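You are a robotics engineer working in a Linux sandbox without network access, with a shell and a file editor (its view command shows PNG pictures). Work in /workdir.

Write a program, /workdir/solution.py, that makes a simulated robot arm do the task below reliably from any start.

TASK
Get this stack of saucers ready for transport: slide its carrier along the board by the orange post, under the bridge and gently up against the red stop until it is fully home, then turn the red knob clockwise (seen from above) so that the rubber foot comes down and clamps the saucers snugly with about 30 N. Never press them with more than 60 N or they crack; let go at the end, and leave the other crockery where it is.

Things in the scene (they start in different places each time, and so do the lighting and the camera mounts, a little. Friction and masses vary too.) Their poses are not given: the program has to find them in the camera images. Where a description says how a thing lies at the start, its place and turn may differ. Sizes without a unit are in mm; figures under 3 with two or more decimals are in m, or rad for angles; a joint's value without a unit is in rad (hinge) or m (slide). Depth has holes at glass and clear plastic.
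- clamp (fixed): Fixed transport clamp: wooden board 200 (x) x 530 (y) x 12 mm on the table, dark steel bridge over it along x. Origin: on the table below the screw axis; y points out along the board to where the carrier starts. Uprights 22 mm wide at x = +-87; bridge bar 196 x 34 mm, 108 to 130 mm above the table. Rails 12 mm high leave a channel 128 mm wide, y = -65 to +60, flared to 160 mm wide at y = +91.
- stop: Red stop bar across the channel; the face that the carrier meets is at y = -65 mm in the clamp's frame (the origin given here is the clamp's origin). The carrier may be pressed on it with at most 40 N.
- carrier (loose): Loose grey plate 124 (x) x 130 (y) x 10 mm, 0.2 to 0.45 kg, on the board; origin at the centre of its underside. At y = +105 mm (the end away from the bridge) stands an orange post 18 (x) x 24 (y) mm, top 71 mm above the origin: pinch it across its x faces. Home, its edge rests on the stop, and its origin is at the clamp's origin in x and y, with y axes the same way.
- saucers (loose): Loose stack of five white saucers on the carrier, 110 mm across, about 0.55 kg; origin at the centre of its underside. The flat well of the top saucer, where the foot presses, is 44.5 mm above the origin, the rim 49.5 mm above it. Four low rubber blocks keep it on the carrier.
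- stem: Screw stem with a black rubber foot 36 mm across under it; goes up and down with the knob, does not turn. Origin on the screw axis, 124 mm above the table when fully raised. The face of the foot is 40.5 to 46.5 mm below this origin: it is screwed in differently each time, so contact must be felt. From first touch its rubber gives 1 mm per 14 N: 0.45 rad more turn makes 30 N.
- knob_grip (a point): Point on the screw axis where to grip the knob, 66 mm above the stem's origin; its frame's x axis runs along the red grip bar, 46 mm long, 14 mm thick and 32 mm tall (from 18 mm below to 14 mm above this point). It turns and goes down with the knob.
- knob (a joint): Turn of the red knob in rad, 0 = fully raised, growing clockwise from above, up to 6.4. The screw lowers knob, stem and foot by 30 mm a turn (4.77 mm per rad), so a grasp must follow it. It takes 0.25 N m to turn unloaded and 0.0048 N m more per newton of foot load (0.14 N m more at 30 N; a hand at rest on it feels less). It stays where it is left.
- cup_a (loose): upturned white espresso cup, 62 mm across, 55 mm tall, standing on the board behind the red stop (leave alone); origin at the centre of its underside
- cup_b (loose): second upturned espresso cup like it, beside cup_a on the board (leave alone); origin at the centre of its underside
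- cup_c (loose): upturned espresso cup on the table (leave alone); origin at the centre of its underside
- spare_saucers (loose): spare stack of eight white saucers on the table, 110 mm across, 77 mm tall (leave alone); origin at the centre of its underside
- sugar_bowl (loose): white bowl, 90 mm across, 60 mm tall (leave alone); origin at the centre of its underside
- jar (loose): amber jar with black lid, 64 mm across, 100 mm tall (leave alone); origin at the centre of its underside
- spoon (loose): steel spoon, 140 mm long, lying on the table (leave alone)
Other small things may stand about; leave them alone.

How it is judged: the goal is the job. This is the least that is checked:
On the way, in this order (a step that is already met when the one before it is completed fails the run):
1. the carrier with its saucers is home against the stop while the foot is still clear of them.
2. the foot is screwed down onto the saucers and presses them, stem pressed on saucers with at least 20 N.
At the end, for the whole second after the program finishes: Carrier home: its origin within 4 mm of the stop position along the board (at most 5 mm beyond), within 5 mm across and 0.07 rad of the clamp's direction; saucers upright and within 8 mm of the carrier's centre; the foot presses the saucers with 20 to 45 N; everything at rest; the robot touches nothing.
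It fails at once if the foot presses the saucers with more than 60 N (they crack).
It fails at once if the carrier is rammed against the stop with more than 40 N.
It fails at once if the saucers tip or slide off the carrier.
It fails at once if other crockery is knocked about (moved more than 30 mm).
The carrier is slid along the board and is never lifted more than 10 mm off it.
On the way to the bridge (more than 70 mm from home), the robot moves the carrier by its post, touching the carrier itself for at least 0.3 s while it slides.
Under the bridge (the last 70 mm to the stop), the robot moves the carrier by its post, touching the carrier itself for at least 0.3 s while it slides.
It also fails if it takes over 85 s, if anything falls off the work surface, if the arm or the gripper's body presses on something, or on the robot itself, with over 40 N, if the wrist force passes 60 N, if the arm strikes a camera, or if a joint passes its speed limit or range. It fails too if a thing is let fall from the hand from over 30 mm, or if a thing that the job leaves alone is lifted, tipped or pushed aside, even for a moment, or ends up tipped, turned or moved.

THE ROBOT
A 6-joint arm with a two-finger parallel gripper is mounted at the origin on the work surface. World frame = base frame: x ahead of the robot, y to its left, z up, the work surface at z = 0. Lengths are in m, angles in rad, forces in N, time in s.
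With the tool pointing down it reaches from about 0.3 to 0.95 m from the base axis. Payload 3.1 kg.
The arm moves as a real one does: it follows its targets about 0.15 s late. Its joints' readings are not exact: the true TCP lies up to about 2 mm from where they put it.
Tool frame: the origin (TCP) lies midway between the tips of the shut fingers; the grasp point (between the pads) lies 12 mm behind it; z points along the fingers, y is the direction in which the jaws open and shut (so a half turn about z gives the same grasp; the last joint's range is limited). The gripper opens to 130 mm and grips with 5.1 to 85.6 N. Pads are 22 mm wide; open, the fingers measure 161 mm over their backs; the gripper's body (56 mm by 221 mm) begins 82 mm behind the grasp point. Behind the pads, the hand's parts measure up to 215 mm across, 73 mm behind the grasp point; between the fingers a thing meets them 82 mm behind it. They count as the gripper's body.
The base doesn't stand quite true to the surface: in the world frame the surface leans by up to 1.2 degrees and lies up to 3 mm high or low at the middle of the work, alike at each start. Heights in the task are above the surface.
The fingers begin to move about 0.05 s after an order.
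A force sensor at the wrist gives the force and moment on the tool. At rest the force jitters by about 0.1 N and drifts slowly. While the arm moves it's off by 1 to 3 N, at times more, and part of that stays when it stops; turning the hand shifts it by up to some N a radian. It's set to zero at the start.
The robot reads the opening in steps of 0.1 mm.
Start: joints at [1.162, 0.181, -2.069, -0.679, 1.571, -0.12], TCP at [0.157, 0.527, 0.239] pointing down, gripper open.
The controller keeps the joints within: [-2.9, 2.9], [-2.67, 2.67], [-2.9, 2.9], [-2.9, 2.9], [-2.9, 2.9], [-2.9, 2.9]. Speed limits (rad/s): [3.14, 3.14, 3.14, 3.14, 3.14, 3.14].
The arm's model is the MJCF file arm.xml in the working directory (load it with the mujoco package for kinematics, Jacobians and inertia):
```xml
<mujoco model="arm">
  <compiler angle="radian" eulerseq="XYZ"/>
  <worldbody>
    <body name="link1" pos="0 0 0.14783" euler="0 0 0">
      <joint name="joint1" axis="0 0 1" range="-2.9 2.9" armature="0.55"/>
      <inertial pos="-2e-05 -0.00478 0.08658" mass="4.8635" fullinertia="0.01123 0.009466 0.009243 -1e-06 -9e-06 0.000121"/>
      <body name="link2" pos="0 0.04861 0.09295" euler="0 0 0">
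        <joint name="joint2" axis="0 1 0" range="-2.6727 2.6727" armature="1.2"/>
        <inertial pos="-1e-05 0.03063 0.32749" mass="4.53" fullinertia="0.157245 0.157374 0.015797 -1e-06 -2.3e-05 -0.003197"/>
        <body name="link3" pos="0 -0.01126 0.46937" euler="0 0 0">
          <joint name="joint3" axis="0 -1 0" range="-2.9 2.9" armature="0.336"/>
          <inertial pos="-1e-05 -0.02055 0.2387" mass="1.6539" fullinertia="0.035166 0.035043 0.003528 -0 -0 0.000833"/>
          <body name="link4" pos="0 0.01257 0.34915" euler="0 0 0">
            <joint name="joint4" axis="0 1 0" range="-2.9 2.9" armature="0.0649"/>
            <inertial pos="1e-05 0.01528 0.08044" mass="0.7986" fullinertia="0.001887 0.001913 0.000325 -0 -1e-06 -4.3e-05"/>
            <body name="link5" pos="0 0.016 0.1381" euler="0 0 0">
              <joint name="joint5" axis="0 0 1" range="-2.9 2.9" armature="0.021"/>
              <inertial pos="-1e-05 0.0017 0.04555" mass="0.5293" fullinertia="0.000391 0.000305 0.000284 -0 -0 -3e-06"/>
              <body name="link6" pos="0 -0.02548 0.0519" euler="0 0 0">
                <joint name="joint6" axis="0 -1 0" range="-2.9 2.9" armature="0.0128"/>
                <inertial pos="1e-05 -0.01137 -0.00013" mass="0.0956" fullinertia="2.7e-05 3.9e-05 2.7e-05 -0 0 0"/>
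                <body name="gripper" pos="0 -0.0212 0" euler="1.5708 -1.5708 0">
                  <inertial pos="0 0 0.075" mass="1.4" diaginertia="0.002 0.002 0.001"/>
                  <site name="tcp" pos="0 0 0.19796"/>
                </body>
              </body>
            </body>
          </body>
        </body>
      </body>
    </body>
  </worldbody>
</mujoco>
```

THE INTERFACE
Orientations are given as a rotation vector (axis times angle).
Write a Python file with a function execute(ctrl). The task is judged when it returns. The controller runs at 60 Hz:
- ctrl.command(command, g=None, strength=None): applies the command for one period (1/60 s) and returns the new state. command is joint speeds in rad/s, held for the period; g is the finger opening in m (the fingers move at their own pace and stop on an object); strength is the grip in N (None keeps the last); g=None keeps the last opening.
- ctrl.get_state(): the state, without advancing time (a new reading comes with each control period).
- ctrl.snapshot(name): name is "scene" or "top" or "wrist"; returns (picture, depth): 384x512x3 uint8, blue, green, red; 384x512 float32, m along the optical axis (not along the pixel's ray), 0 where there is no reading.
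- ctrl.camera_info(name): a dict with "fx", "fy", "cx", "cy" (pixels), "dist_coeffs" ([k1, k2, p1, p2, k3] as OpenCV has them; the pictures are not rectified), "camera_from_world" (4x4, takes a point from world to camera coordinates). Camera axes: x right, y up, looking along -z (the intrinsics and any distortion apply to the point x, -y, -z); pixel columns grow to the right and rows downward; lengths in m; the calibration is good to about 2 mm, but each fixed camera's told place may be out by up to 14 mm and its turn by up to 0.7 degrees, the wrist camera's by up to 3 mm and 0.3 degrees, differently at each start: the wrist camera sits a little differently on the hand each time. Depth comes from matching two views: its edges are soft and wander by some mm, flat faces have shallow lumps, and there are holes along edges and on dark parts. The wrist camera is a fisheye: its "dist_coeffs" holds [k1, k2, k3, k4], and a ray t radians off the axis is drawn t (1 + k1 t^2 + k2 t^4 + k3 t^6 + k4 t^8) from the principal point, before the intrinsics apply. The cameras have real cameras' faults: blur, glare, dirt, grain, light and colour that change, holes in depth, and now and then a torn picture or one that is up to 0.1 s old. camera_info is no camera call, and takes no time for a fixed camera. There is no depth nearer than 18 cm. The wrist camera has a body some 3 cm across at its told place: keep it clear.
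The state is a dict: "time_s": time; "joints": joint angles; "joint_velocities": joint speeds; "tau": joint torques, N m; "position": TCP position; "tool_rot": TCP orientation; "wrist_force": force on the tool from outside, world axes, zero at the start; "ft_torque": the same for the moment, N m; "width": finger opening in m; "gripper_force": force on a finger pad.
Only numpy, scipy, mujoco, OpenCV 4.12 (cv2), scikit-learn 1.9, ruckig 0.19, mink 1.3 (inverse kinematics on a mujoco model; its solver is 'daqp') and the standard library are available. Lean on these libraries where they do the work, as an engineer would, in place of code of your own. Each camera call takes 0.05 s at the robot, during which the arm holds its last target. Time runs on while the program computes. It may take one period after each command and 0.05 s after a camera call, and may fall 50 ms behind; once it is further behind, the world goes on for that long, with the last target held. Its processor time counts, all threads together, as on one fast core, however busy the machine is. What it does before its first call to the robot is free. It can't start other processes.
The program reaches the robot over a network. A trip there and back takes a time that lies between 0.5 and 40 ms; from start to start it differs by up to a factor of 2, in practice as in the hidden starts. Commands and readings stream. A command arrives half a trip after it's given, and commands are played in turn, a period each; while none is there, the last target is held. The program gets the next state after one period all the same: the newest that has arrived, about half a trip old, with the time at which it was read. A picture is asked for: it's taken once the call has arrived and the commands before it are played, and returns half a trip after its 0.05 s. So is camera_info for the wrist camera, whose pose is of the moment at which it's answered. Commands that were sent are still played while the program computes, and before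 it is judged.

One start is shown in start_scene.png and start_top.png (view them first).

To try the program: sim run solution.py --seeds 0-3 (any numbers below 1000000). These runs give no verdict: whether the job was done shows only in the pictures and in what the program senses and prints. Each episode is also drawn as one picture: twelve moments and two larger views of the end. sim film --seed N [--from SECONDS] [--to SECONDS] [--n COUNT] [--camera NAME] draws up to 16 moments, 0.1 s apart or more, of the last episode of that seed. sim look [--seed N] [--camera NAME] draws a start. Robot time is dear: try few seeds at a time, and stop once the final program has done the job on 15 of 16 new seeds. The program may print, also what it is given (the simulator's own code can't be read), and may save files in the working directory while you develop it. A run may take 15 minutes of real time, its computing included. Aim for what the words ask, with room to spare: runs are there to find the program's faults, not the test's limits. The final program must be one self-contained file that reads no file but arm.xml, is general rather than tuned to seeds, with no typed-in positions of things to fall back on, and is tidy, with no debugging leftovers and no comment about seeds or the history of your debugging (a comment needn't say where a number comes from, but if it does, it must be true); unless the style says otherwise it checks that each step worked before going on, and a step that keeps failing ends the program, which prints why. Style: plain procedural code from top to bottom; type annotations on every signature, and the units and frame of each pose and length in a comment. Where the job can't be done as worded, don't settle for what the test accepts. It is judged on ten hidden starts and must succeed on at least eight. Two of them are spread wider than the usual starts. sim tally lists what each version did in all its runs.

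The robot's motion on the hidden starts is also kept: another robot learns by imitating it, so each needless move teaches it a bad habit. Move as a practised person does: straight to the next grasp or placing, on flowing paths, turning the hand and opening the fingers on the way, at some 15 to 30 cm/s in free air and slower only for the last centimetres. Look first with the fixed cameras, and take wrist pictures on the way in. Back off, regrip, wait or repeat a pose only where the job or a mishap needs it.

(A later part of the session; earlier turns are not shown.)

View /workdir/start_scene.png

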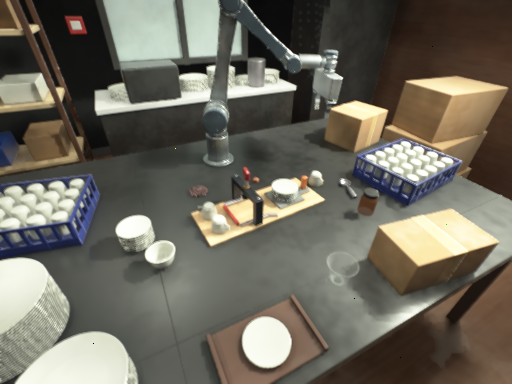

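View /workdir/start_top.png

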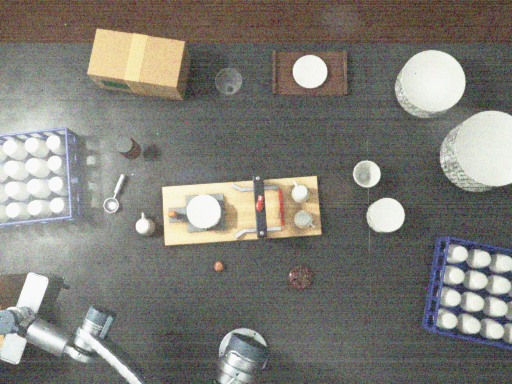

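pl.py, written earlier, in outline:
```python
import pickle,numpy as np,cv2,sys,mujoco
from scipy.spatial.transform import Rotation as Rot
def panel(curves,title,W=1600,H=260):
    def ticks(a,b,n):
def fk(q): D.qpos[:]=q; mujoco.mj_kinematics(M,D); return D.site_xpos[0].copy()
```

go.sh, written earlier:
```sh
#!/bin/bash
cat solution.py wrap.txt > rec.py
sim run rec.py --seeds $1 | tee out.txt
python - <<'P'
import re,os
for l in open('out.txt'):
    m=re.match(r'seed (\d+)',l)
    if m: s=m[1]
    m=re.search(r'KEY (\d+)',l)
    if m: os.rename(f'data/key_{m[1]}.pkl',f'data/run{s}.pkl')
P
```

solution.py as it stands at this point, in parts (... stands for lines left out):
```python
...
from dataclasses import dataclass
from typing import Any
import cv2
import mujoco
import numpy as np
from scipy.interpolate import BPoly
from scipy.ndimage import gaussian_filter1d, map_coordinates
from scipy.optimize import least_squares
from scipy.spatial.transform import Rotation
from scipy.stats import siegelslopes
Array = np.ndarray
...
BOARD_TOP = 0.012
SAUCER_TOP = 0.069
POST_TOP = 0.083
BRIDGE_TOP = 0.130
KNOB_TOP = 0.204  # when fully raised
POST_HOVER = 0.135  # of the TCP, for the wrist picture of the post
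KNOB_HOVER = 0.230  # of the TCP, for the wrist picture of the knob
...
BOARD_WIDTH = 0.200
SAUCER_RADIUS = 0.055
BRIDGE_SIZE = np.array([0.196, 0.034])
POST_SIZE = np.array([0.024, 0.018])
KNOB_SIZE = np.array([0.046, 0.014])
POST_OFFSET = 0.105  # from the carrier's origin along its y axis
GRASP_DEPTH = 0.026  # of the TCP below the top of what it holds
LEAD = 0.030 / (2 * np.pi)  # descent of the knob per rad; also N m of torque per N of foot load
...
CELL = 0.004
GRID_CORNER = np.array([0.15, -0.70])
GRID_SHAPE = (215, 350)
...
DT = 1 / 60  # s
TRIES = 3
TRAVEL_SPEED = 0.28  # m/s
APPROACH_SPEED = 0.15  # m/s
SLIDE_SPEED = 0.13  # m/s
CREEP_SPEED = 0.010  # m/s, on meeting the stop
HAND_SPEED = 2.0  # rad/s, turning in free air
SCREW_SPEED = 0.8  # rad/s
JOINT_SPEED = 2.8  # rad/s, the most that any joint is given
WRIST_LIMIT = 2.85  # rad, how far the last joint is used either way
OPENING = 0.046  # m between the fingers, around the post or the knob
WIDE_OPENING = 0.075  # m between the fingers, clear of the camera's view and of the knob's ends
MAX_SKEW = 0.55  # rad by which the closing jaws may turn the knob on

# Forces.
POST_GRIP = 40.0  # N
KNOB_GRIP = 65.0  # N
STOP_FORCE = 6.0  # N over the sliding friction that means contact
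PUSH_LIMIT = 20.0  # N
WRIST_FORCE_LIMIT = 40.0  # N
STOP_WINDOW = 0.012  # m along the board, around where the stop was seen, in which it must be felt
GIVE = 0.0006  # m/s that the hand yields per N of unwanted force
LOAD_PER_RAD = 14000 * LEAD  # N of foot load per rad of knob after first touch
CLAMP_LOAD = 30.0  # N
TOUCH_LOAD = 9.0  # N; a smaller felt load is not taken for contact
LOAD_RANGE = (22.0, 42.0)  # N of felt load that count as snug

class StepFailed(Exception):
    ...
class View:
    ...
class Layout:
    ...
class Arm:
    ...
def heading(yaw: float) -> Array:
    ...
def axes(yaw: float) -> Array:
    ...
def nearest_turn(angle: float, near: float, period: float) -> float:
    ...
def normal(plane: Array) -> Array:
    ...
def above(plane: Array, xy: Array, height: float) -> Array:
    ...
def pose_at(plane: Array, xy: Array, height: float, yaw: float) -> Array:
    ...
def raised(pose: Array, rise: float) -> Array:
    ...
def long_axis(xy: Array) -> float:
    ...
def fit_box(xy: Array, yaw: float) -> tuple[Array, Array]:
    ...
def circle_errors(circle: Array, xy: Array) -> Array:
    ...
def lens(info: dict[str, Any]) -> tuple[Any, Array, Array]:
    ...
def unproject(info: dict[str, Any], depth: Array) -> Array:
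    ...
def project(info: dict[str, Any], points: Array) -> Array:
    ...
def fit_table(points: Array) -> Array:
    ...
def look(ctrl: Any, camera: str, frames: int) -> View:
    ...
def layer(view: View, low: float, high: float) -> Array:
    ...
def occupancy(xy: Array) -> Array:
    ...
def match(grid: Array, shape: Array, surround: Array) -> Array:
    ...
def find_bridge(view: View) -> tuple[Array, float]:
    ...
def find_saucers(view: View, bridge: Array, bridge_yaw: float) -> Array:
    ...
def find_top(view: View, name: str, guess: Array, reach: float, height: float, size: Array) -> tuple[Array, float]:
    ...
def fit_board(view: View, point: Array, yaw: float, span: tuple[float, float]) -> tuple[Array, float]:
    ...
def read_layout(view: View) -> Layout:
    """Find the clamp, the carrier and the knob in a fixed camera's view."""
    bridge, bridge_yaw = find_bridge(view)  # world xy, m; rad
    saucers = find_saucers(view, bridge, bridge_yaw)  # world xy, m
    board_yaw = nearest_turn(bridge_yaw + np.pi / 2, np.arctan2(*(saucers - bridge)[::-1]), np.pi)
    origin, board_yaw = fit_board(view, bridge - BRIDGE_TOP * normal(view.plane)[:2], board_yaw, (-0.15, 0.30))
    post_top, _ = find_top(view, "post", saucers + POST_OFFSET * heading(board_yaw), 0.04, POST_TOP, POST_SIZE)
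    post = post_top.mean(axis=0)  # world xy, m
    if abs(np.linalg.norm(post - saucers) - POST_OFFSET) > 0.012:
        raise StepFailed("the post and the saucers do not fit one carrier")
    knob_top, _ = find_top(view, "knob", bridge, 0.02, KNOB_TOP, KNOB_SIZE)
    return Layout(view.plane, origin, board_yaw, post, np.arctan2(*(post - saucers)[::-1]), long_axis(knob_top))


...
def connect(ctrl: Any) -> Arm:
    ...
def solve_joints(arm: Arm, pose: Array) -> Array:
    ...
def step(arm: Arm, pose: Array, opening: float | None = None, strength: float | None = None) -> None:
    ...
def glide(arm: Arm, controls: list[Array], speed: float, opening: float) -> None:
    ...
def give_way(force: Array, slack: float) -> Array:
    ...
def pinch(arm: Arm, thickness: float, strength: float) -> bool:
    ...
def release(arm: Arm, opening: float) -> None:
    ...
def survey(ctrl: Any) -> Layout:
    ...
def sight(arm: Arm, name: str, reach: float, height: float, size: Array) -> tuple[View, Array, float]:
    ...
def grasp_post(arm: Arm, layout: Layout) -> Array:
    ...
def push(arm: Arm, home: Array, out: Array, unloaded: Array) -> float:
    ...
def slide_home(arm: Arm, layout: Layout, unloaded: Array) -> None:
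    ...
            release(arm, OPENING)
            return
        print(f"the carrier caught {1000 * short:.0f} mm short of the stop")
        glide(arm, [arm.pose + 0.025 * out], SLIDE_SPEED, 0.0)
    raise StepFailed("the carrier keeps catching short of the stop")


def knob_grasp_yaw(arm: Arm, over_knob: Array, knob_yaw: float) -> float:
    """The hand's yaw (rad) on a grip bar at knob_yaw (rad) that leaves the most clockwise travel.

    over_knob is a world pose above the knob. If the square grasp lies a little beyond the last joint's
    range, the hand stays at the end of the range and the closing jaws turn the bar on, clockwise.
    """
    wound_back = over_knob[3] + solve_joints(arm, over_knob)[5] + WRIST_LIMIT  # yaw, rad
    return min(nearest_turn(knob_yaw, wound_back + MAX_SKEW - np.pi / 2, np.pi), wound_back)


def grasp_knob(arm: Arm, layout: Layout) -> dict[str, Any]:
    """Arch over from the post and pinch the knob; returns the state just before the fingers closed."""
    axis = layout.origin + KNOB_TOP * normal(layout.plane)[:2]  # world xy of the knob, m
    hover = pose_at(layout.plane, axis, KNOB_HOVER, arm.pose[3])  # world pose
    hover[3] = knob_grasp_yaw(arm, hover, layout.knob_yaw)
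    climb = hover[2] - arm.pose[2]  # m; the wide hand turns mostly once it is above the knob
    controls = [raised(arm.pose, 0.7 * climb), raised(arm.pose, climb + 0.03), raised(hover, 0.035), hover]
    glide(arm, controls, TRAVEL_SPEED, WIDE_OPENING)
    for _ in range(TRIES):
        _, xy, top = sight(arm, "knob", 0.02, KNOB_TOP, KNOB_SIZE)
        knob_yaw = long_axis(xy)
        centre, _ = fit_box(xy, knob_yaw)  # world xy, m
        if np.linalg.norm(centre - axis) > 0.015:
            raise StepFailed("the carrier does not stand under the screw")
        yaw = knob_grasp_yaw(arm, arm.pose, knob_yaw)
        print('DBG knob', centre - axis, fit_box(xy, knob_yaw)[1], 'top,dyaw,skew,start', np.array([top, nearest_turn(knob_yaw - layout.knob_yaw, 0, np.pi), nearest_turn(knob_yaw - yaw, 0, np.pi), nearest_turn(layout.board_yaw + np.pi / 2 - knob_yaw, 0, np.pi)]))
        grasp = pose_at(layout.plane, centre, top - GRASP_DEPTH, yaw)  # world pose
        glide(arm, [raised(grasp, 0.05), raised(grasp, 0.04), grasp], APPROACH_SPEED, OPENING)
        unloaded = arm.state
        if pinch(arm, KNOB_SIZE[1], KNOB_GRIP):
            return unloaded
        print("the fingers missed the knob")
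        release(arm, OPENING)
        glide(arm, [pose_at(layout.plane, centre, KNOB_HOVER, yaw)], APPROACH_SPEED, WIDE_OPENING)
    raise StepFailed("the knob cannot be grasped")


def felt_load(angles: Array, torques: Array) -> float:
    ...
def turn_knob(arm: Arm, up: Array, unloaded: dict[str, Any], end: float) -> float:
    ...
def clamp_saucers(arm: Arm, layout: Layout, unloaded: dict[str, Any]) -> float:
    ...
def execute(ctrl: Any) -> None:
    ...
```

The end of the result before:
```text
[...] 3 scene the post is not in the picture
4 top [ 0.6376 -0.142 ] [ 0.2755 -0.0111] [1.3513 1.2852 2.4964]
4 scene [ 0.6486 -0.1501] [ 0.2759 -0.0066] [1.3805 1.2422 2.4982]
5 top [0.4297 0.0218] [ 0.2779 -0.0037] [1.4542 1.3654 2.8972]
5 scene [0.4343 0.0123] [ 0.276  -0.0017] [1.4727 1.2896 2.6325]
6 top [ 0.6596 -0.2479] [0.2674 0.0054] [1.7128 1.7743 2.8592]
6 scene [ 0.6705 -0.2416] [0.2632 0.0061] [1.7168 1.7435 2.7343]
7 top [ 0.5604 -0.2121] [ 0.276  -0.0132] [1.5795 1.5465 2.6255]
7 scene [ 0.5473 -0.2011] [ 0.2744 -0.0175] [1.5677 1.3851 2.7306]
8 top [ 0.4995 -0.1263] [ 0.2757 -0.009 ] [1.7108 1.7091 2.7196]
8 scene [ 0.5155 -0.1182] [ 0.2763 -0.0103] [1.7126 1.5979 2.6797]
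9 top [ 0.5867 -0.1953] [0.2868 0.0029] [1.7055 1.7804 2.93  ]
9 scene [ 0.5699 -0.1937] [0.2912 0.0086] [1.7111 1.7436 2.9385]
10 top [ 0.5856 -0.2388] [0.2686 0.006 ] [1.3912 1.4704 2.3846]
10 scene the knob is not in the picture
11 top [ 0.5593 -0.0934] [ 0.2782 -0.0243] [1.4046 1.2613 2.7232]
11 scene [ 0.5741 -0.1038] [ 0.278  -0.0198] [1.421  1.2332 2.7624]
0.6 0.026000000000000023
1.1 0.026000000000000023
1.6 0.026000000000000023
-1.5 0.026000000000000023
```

```bash
cd /workdir; ./go.sh 1,9,11; python pl.py 9
```

View /workdir/m.png

```text
seed 1: ran (16.54 s, 0.22 s of it while the program computed)
  peaks (forces smoothed over 0.04 s; joint_speed as a share of its limit): {'wrist_N': 11.75, 'joint_speed': 0.73}
  printed:
    DBG post [ 0.0138 -0.0218] board [0.0002 0.0001] [0.0214 0.0164] cyaw -0.019 [-0.0169 -0.0032  0.0137]
    DBG stop -0.0009 [8.4188 0.9159] [ 0.      0.     -0.0009]
    DBG knob [-0.0009 -0.0013] [0.0427 0.0132] top,dyaw,skew,start [ 0.202  -0.0255  0.1931  0.4432]
    DBG turn [ 2.4229  0.0088  0.2803 29.4118]
    done: the carrier is home and the foot presses with about 29 N
    KEY 222583
seed 9: ran (23.39 s, 0.19 s of it while the program computed)
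  peaks (forces smoothed over 0.04 s; joint_speed as a share of its limit): {'wrist_N': 15.02, 'joint_speed': 0.64}
  printed:
    DBG post [-0.0124  0.0013] board [0.0008 0.0001] [0.0219 0.0163] cyaw 0.072 [-0.016   0.0022  0.0124]
    DBG stop -0.0081 [9.2624 2.1477] [-0.0001  0.      0.0011]
    DBG knob [-0.0009  0.0006] [0.043  0.0131] top,dyaw,skew,start [0.2026 0.101  0.     0.2485]
    DBG turn [0.606  0.01   0.2592 0.    ]
    DBG turn [ 2.3108  0.0082  0.263  29.7461]
    done: the carrier is home and the foot presses with about 30 N
    KEY 336793
seed 11: ran (17.73 s, 0.19 s of it while the program computed)
  peaks (forces smoothed over 0.04 s; joint_speed as a share of its limit): {'wrist_N': 11.29, 'joint_speed': 0.72}
  printed:
    DBG post [ 0.0173 -0.0001] board [ 0.0057 -0.0009] [0.0225 0.0155] cyaw -0.125 [-0.0125 -0.0024  0.0085]
    DBG stop -0.0032 [8.1512 1.5482] [-0.0016  0.      0.0007]
    DBG knob [-0.0001  0.0018] [0.043  0.0132] top,dyaw,skew,start [0.203  0.0186 0.1738 0.2214]
    DBG turn [ 2.7154  0.0084  0.2646 29.7461]
    done: the carrier is home and the foot presses with about 30 N
    KEY 347631
seed 1 drawn, picture: /workdir/pics/film_16_1.png
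seed 9 drawn, picture: /workdir/pics/film_16_9.png
seed 11 drawn, picture: /workdir/pics/film_16_11.png
3 run
```

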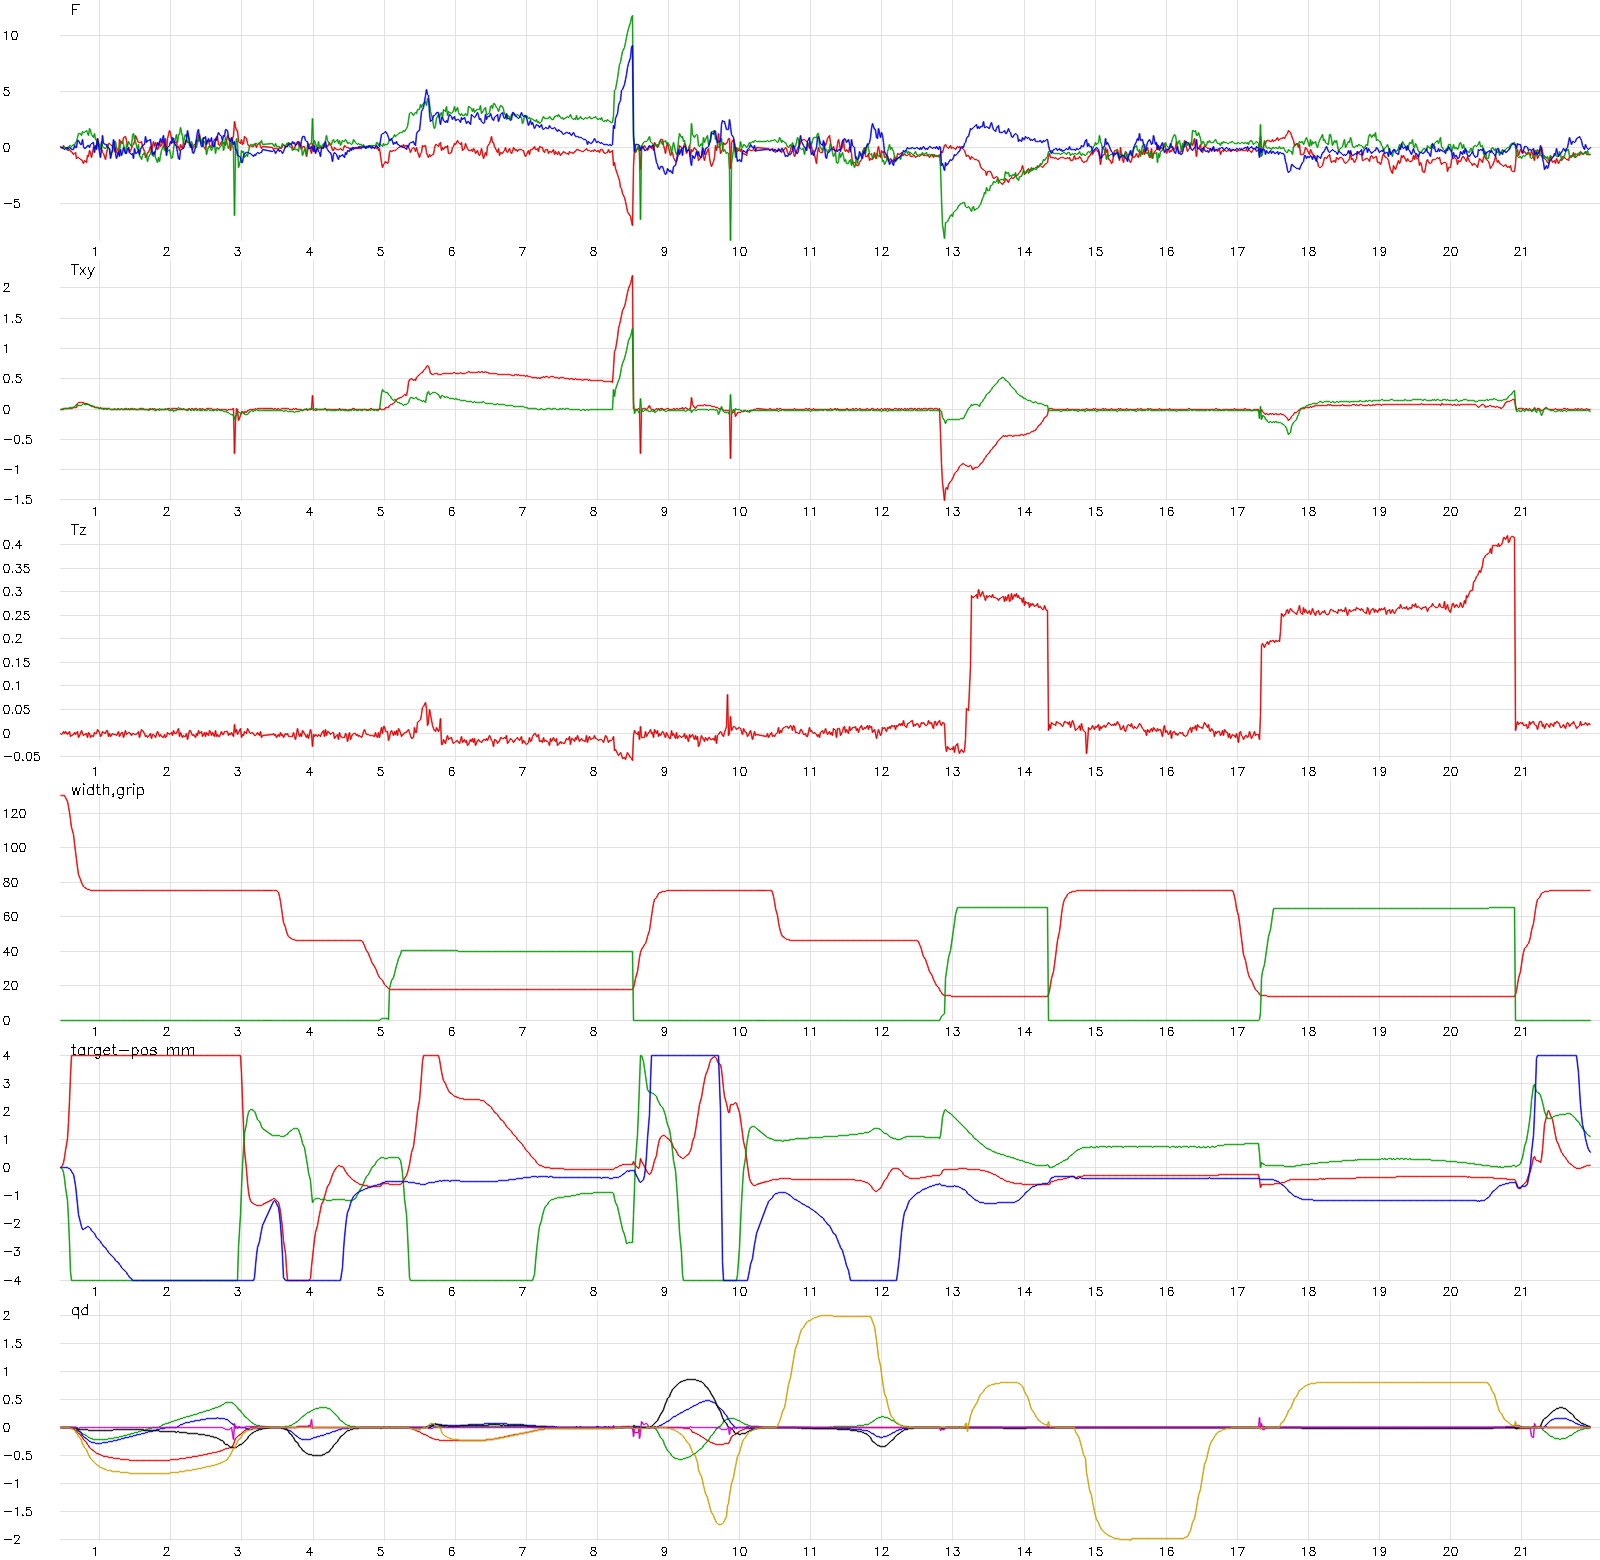

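```bash
cd /workdir; python - <<'E'
s=open('solution.py').read()
a=s.index('def knob_grasp_yaw');b=s.index('def grasp_knob')
s=s[:a]+'''def choose_knob_side(knob_yaw: float, wound_back: float) -> float:
    """Of the grip bar's yaws (rad), a half turn apart, the one that leaves the most clockwise travel.

    wound_back is the hand's yaw (rad) at the end of its range. The bar may lie a little beyond that:
    the hand then stays at wound_back and the closing jaws turn the bar on, clockwise.
    """
    return nearest_turn(knob_yaw, wound_back + MAX_SKEW - np.pi / 2, np.pi)


'''+s[b:]
s=s.replace('''    hover[3] = knob_grasp_yaw(arm, hover, layout.knob_yaw)
''','''    wound_back = hover[3] + solve_joints(arm, hover)[5] + WRIST_LIMIT  # yaw, rad
    knob_yaw = choose_knob_side(layout.knob_yaw, wound_back)
    hover[3] = min(knob_yaw, wound_back)
''')
s=s.replace('''        knob_yaw = long_axis(xy)
''','''        knob_yaw = nearest_turn(long_axis(xy), knob_yaw, np.pi)
''')
s=s.replace("yaw = knob_grasp_yaw(arm, arm.pose, knob_yaw)","yaw = min(knob_yaw, wound_back)")
s=s.replace('''        print("the fingers missed the knob")
''','''        print("the fingers missed the knob")
        knob_yaw = choose_knob_side(knob_yaw, wound_back - MAX_SKEW)
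''')
s=s.replace("np.linalg.norm(centre - axis) > 0.015","np.linalg.norm(centre - axis) > 0.012")
s=s.replace('''    knob_top, _ = find_top(view, "knob", bridge, 0.02, KNOB_TOP, KNOB_SIZE)
    return Layout(view.plane, origin, board_yaw, post, np.arctan2(*(post - saucers)[::-1]), long_axis(knob_top))
''','''    carrier_yaw = np.arctan2(*(post - saucers)[::-1])
    post = (post + saucers + POST_OFFSET * heading(carrier_yaw)) / 2
    knob_top, _ = find_top(view, "knob", bridge, 0.02, KNOB_TOP, KNOB_SIZE)
    return Layout(view.plane, origin, board_yaw, post, carrier_yaw, long_axis(knob_top))
''')
s=s.replace("STOP_WINDOW = 0.012","STOP_WINDOW = 0.015")
open('solution.py','w').write(s)
E
cat > chk.py <<'E'
from pl import *
import solution as S
class C:
    def __init__(s,p,i): s.p=p;s.i=i
    def snapshot(s,n): return s.p
    def camera_info(s,n): return s.i
P=[];ims=[]
for s in sys.argv[1:]:
    o=load(s);d=o['d']
    z=Rot.from_rotvec(o['tool_rot']).as_matrix()[:,:,2];T=-(o['ft_torque']*z).sum(1)+S.LEAD*o['wrist_force'][:,2]
    g=o['gripper_force']>55; last=np.flatnonzero(g)[-1]; first=last
    while g[first]: first-=1
    m=np.zeros(len(g),bool);m[first:last]=1;m&=o['joint_velocities'][:,5]>.1
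    a=o['joints'][m,5]-o['joints'][last,5];t=T[m];k=a>-1.3
    fits=[(np.linalg.lstsq(np.c_[np.ones(k.sum()),np.maximum(a[k]+c,0)],t[k],rcond=None),c) for c in np.arange(.1,1,.005)]
    (co,res,_,_),c=min(fits,key=lambda f:f[0][1][0])
    P.append((a[a>a[0]+.1],t[a>a[0]+.1]-co[0]))
    v=S.look(C(d['pics'][-1][2],d['infos'][-1][2]),'wrist',1);tcp=o['position'][-1,:2]
    try:
        kx,kh=S.find_top(v,'k',tcp,.02,.188,S.KNOB_SIZE);kc=S.fit_box(kx,S.long_axis(kx))[0]-kh*S.normal(v.plane)[:2]
        q=S.layer(v,.075,.095);q=q[np.abs(np.linalg.norm(q-kc,axis=1)-.105)<.02];q=q[q[:,1]>kc[1]+.07]
        px,ph=S.find_top(v,'p',np.median(q,0),.03,.083,S.POST_SIZE);y=np.arctan2(*(px.mean(0)-kc)[::-1]);pc=S.fit_box(px,y)[0]-ph*S.normal(v.plane)[:2]
        e='post-knob %.1f mm knobtop %.1f'%(1e3*np.linalg.norm(pc-kc),kh*1e3)
    except Exception as x: e=str(x)
    h=(o['gripper_force']>35)&(o['width']>.017)&(o['time_s']<o['time_s'][first]-2)
    print(s,'past corner %.3f rad = %.1f N, slope %.3f, by torque %.1f N'%(c,c*66.8,co[1],co[1]*c/S.LEAD),e,'| slide peak %.1f, knob width %.1f, q6 %.3f'%(np.linalg.norm(o['wrist_force'][h],axis=1).max(),1e3*o['width'][m].max(),np.abs(o['joints'][:,5]).max()))
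    ims.append(cv2.resize(v.picture[110:290,130:370],(400,300)))
while len(ims)%4: ims.append(ims[0]*0)
cv2.imwrite('m.png',np.vstack([panel(P,'torque vs angle',H=400)]+[np.hstack(ims[i:i+4]) for i in range(0,len(ims),4)]))
E
./go.sh 9,6,2,5; python chk.py 9 6 2 5 1 11
```

View /workdir/m.png

```text
seed 9: ran (17.88 s, 0.22 s of it while the program computed)
  peaks (forces smoothed over 0.04 s; joint_speed as a share of its limit): {'wrist_N': 15.58, 'joint_speed': 0.55}
  printed:
    DBG post [-0.012  -0.0015] board [0.0007 0.0001] [0.0234 0.0163] cyaw 0.072 [-0.0161  0.0028  0.0121]
    DBG stop -0.0065 [9.7736 2.6075] [-0.0001  0.      0.0012]
    DBG knob [-0.0011  0.0018] [0.0431 0.0133] top,dyaw,skew,start [0.2027 0.097  0.6136 0.2525]
    DBG turn [ 2.4539  0.01    0.2708 29.4118]
    done: the carrier is home and the foot presses with about 29 N
    KEY 336793
seed 6: ran (17.31 s, 0.22 s of it while the program computed)
  peaks (forces smoothed over 0.04 s; joint_speed as a share of its limit): {'wrist_N': 12.7, 'joint_speed': 0.54}
  printed:
    DBG post [0.0068 0.0059] board [ 0. -0.] [0.0227 0.0153] cyaw 0.074 [-0.0169 -0.0048  0.014 ]
    DBG stop -0.0041 [8.6215 1.4147] [-0.0002  0.     -0.0004]
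    DBG knob [-0.003   0.0005] [0.0423 0.0132] top,dyaw,skew,start [ 0.2018 -0.1209  0.294   0.5751]
    DBG turn [ 2.0577  0.0081  0.2525 29.7461]
    done: the carrier is home and the foot presses with about 30 N
    KEY 730608
seed 2: ran (17.82 s, 0.22 s of it while the program computed)
  peaks (forces smoothed over 0.04 s; joint_speed as a share of its limit): {'wrist_N': 14.22, 'joint_speed': 0.72}
  printed:
    DBG post [-0.0077 -0.0024] board [-0.0021  0.0004] [0.0222 0.0159] cyaw -0.06 [-0.0139 -0.0004  0.0091]
    DBG stop -0.0039 [8.8107 1.9867] [0.0001 0.     0.0003]
    DBG knob [ 0.0012 -0.0006] [0.0427 0.013 ] top,dyaw,skew,start [ 0.2012 -0.137   0.      0.6061]
    DBG turn [ 2.5989  0.0087  0.2633 29.4118]
    done: the carrier is home and the foot presses with about 29 N
    KEY 657632
seed 5: ran (17.02 s, 0.21 s of it while the program computed)
  peaks (forces smoothed over 0.04 s; joint_speed as a share of its limit): {'wrist_N': 19.03, 'joint_speed': 0.75}
  printed:
    DBG post [-0.0009  0.0035] board [ 0.0006 -0.0001] [0.0237 0.016 ] cyaw -0.084 [-0.0194  0.0057  0.0105]
    DBG stop -0.0011 [8.9837 2.3234] [0.0001 0.     0.0013]
    DBG knob [-0.0023 -0.0022] [0.043 0.013] top,dyaw,skew,start [ 0.2024 -0.1501  0.      0.2975]
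    DBG turn [ 2.7021  0.0074  0.2822 29.7461]
    done: the carrier is home and the foot presses with about 30 N
    KEY 479176
seed 2 drawn, picture: /workdir/pics/film_20_2.png
seed 5 drawn, picture: /workdir/pics/film_20_5.png
seed 6 drawn, picture: /workdir/pics/film_20_6.png
seed 9 drawn, picture: /workdir/pics/film_20_9.png
4 run
9 past corner 0.430 rad = 28.7 N, slope 0.344, by torque 30.9 N post-knob 104.9 mm knobtop 188.7 | slide peak 17.1, knob width 16.6, q6 2.850
6 past corner 0.420 rad = 28.1 N, slope 0.359, by torque 31.6 N post-knob 105.2 mm knobtop 191.0 | slide peak 14.2, knob width 15.1, q6 2.852
2 past corner 0.430 rad = 28.7 N, slope 0.339, by torque 30.6 N post-knob 104.9 mm knobtop 188.9 | slide peak 10.3, knob width 13.8, q6 2.673
5 past corner 0.430 rad = 28.7 N, slope 0.341, by torque 30.7 N post-knob 104.3 mm knobtop 189.5 | slide peak 11.4, knob width 13.8, q6 2.850
1 past corner 0.435 rad = 29.1 N, slope 0.341, by torque 31.1 N post-knob 104.0 mm knobtop 190.3 | slide peak 13.3, knob width 16.0, q6 2.854
11 past corner 0.420 rad = 28.1 N, slope 0.358, by torque 31.5 N post-knob 103.9 mm knobtop 189.7 | slide peak 10.6, knob width 14.8, q6 2.850
```

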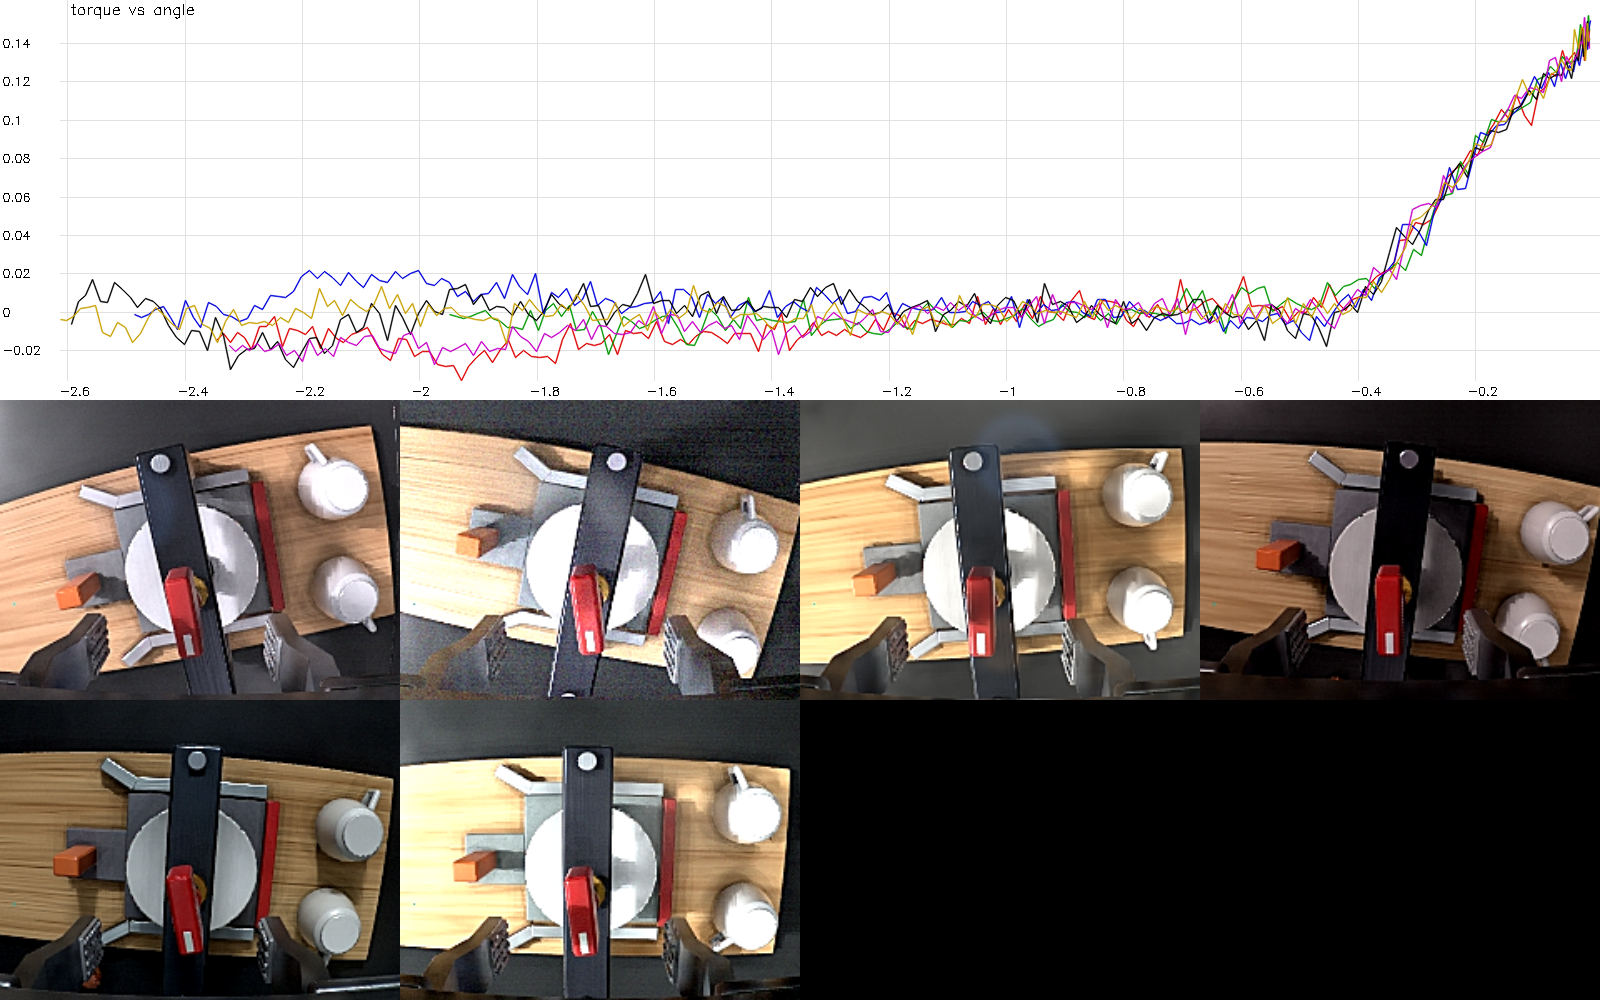

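```bash
cd /workdir; python pl.py 5 9.5 16.5; cp m.png m5.png; python pl.py 9 10.5 17; python -c "
import cv2,numpy as np
a=cv2.imread('m.png');b=cv2.imread('m5.png');cv2.imwrite('m.png',np.vstack([a[:780],a[1300:],b[:780]]))
from pl import *
for s in (9,1,6,11):
    o=load(s);i=np.flatnonzero(o['gripper_force']>55);print(s,(o['width'][i[0]-16:i[-1]:4]*1e3).round(1), np.abs(o['joint_velocities'][i[0]-30:i[0]+20]).max(0))
"
```

View /workdir/m.png

```text
9 [18.  16.6 16.5 16.5 16.  16.  16.  16.1 16.1 16.1 16.1 16.1 16.1 16.1 16.  16.  16.  16.  16.  16.1 16.1 16.1 16.1 16.1 16.1 16.1 16.1 16.1 16.1 16.1 16.1 16.1 16.1 16.1 16.1 16.1 16.1 16.1 16.1
 16.1 16.1 16.1 16.  16.  16.1 16.1 16.1 16.1 16.1 16.1 16.1 16.1 16.1 16.1 16.1] [0.0117 0.0078 0.045  0.0533 0.0325 0.7786]
1 [18.8 17.5 16.9 16.5 15.9 15.9 15.9 15.9 15.9 15.9 15.9 15.9 15.9 15.9 15.9 15.9 15.9 15.9 15.9 15.9 15.9 15.9 15.9 15.9 15.9 15.9 15.9 15.9 15.9 15.9 15.9 15.9 15.9 15.9 15.9 15.9 15.9 15.9 15.9
 15.9 15.9 15.9 15.9 15.9 15.9 15.9 15.9 15.9 15.9 15.9 15.9 16.  16.  16.  16.  16.  16. ] [0.0276 0.0115 0.0079 0.0188 0.0712 0.5625]
6 [20.4 20.2 19.5 16.2 15.  15.  15.  15.  15.  15.  15.  15.  15.  15.  15.  15.  15.  15.  15.  15.  15.  15.  15.  15.  15.  15.  15.  15.  15.  15.  15.  15.  15.  15.  15.  15.  15.  15.  15.
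 15.  15.  15.  15.  15.  15.1 15.1 15.1 15.1 15.1 15.1] [0.015  0.0089 0.0358 0.0551 0.1882 0.554 ]
11 [20.4 17.3 16.7 16.  15.1 14.8 14.6 14.6 14.6 14.6 14.6 14.6 14.6 14.6 14.6 14.6 14.6 14.6 14.6 14.6 14.6 14.6 14.6 14.6 14.6 14.6 14.6 14.6 14.6 14.6 14.6 14.6 14.6 14.6 14.6 14.6 14.6 14.6 14.6
 14.6 14.6 14.6 14.6 14.6 14.6 14.6 14.6 14.6 14.6 14.6 14.6 14.6 14.6 14.6 14.6 14.6 14.8 14.8 14.8 14.8 14.8 14.8 14.8] [0.0183 0.0078 0.0113 0.0573 0.0725 0.4876]
```

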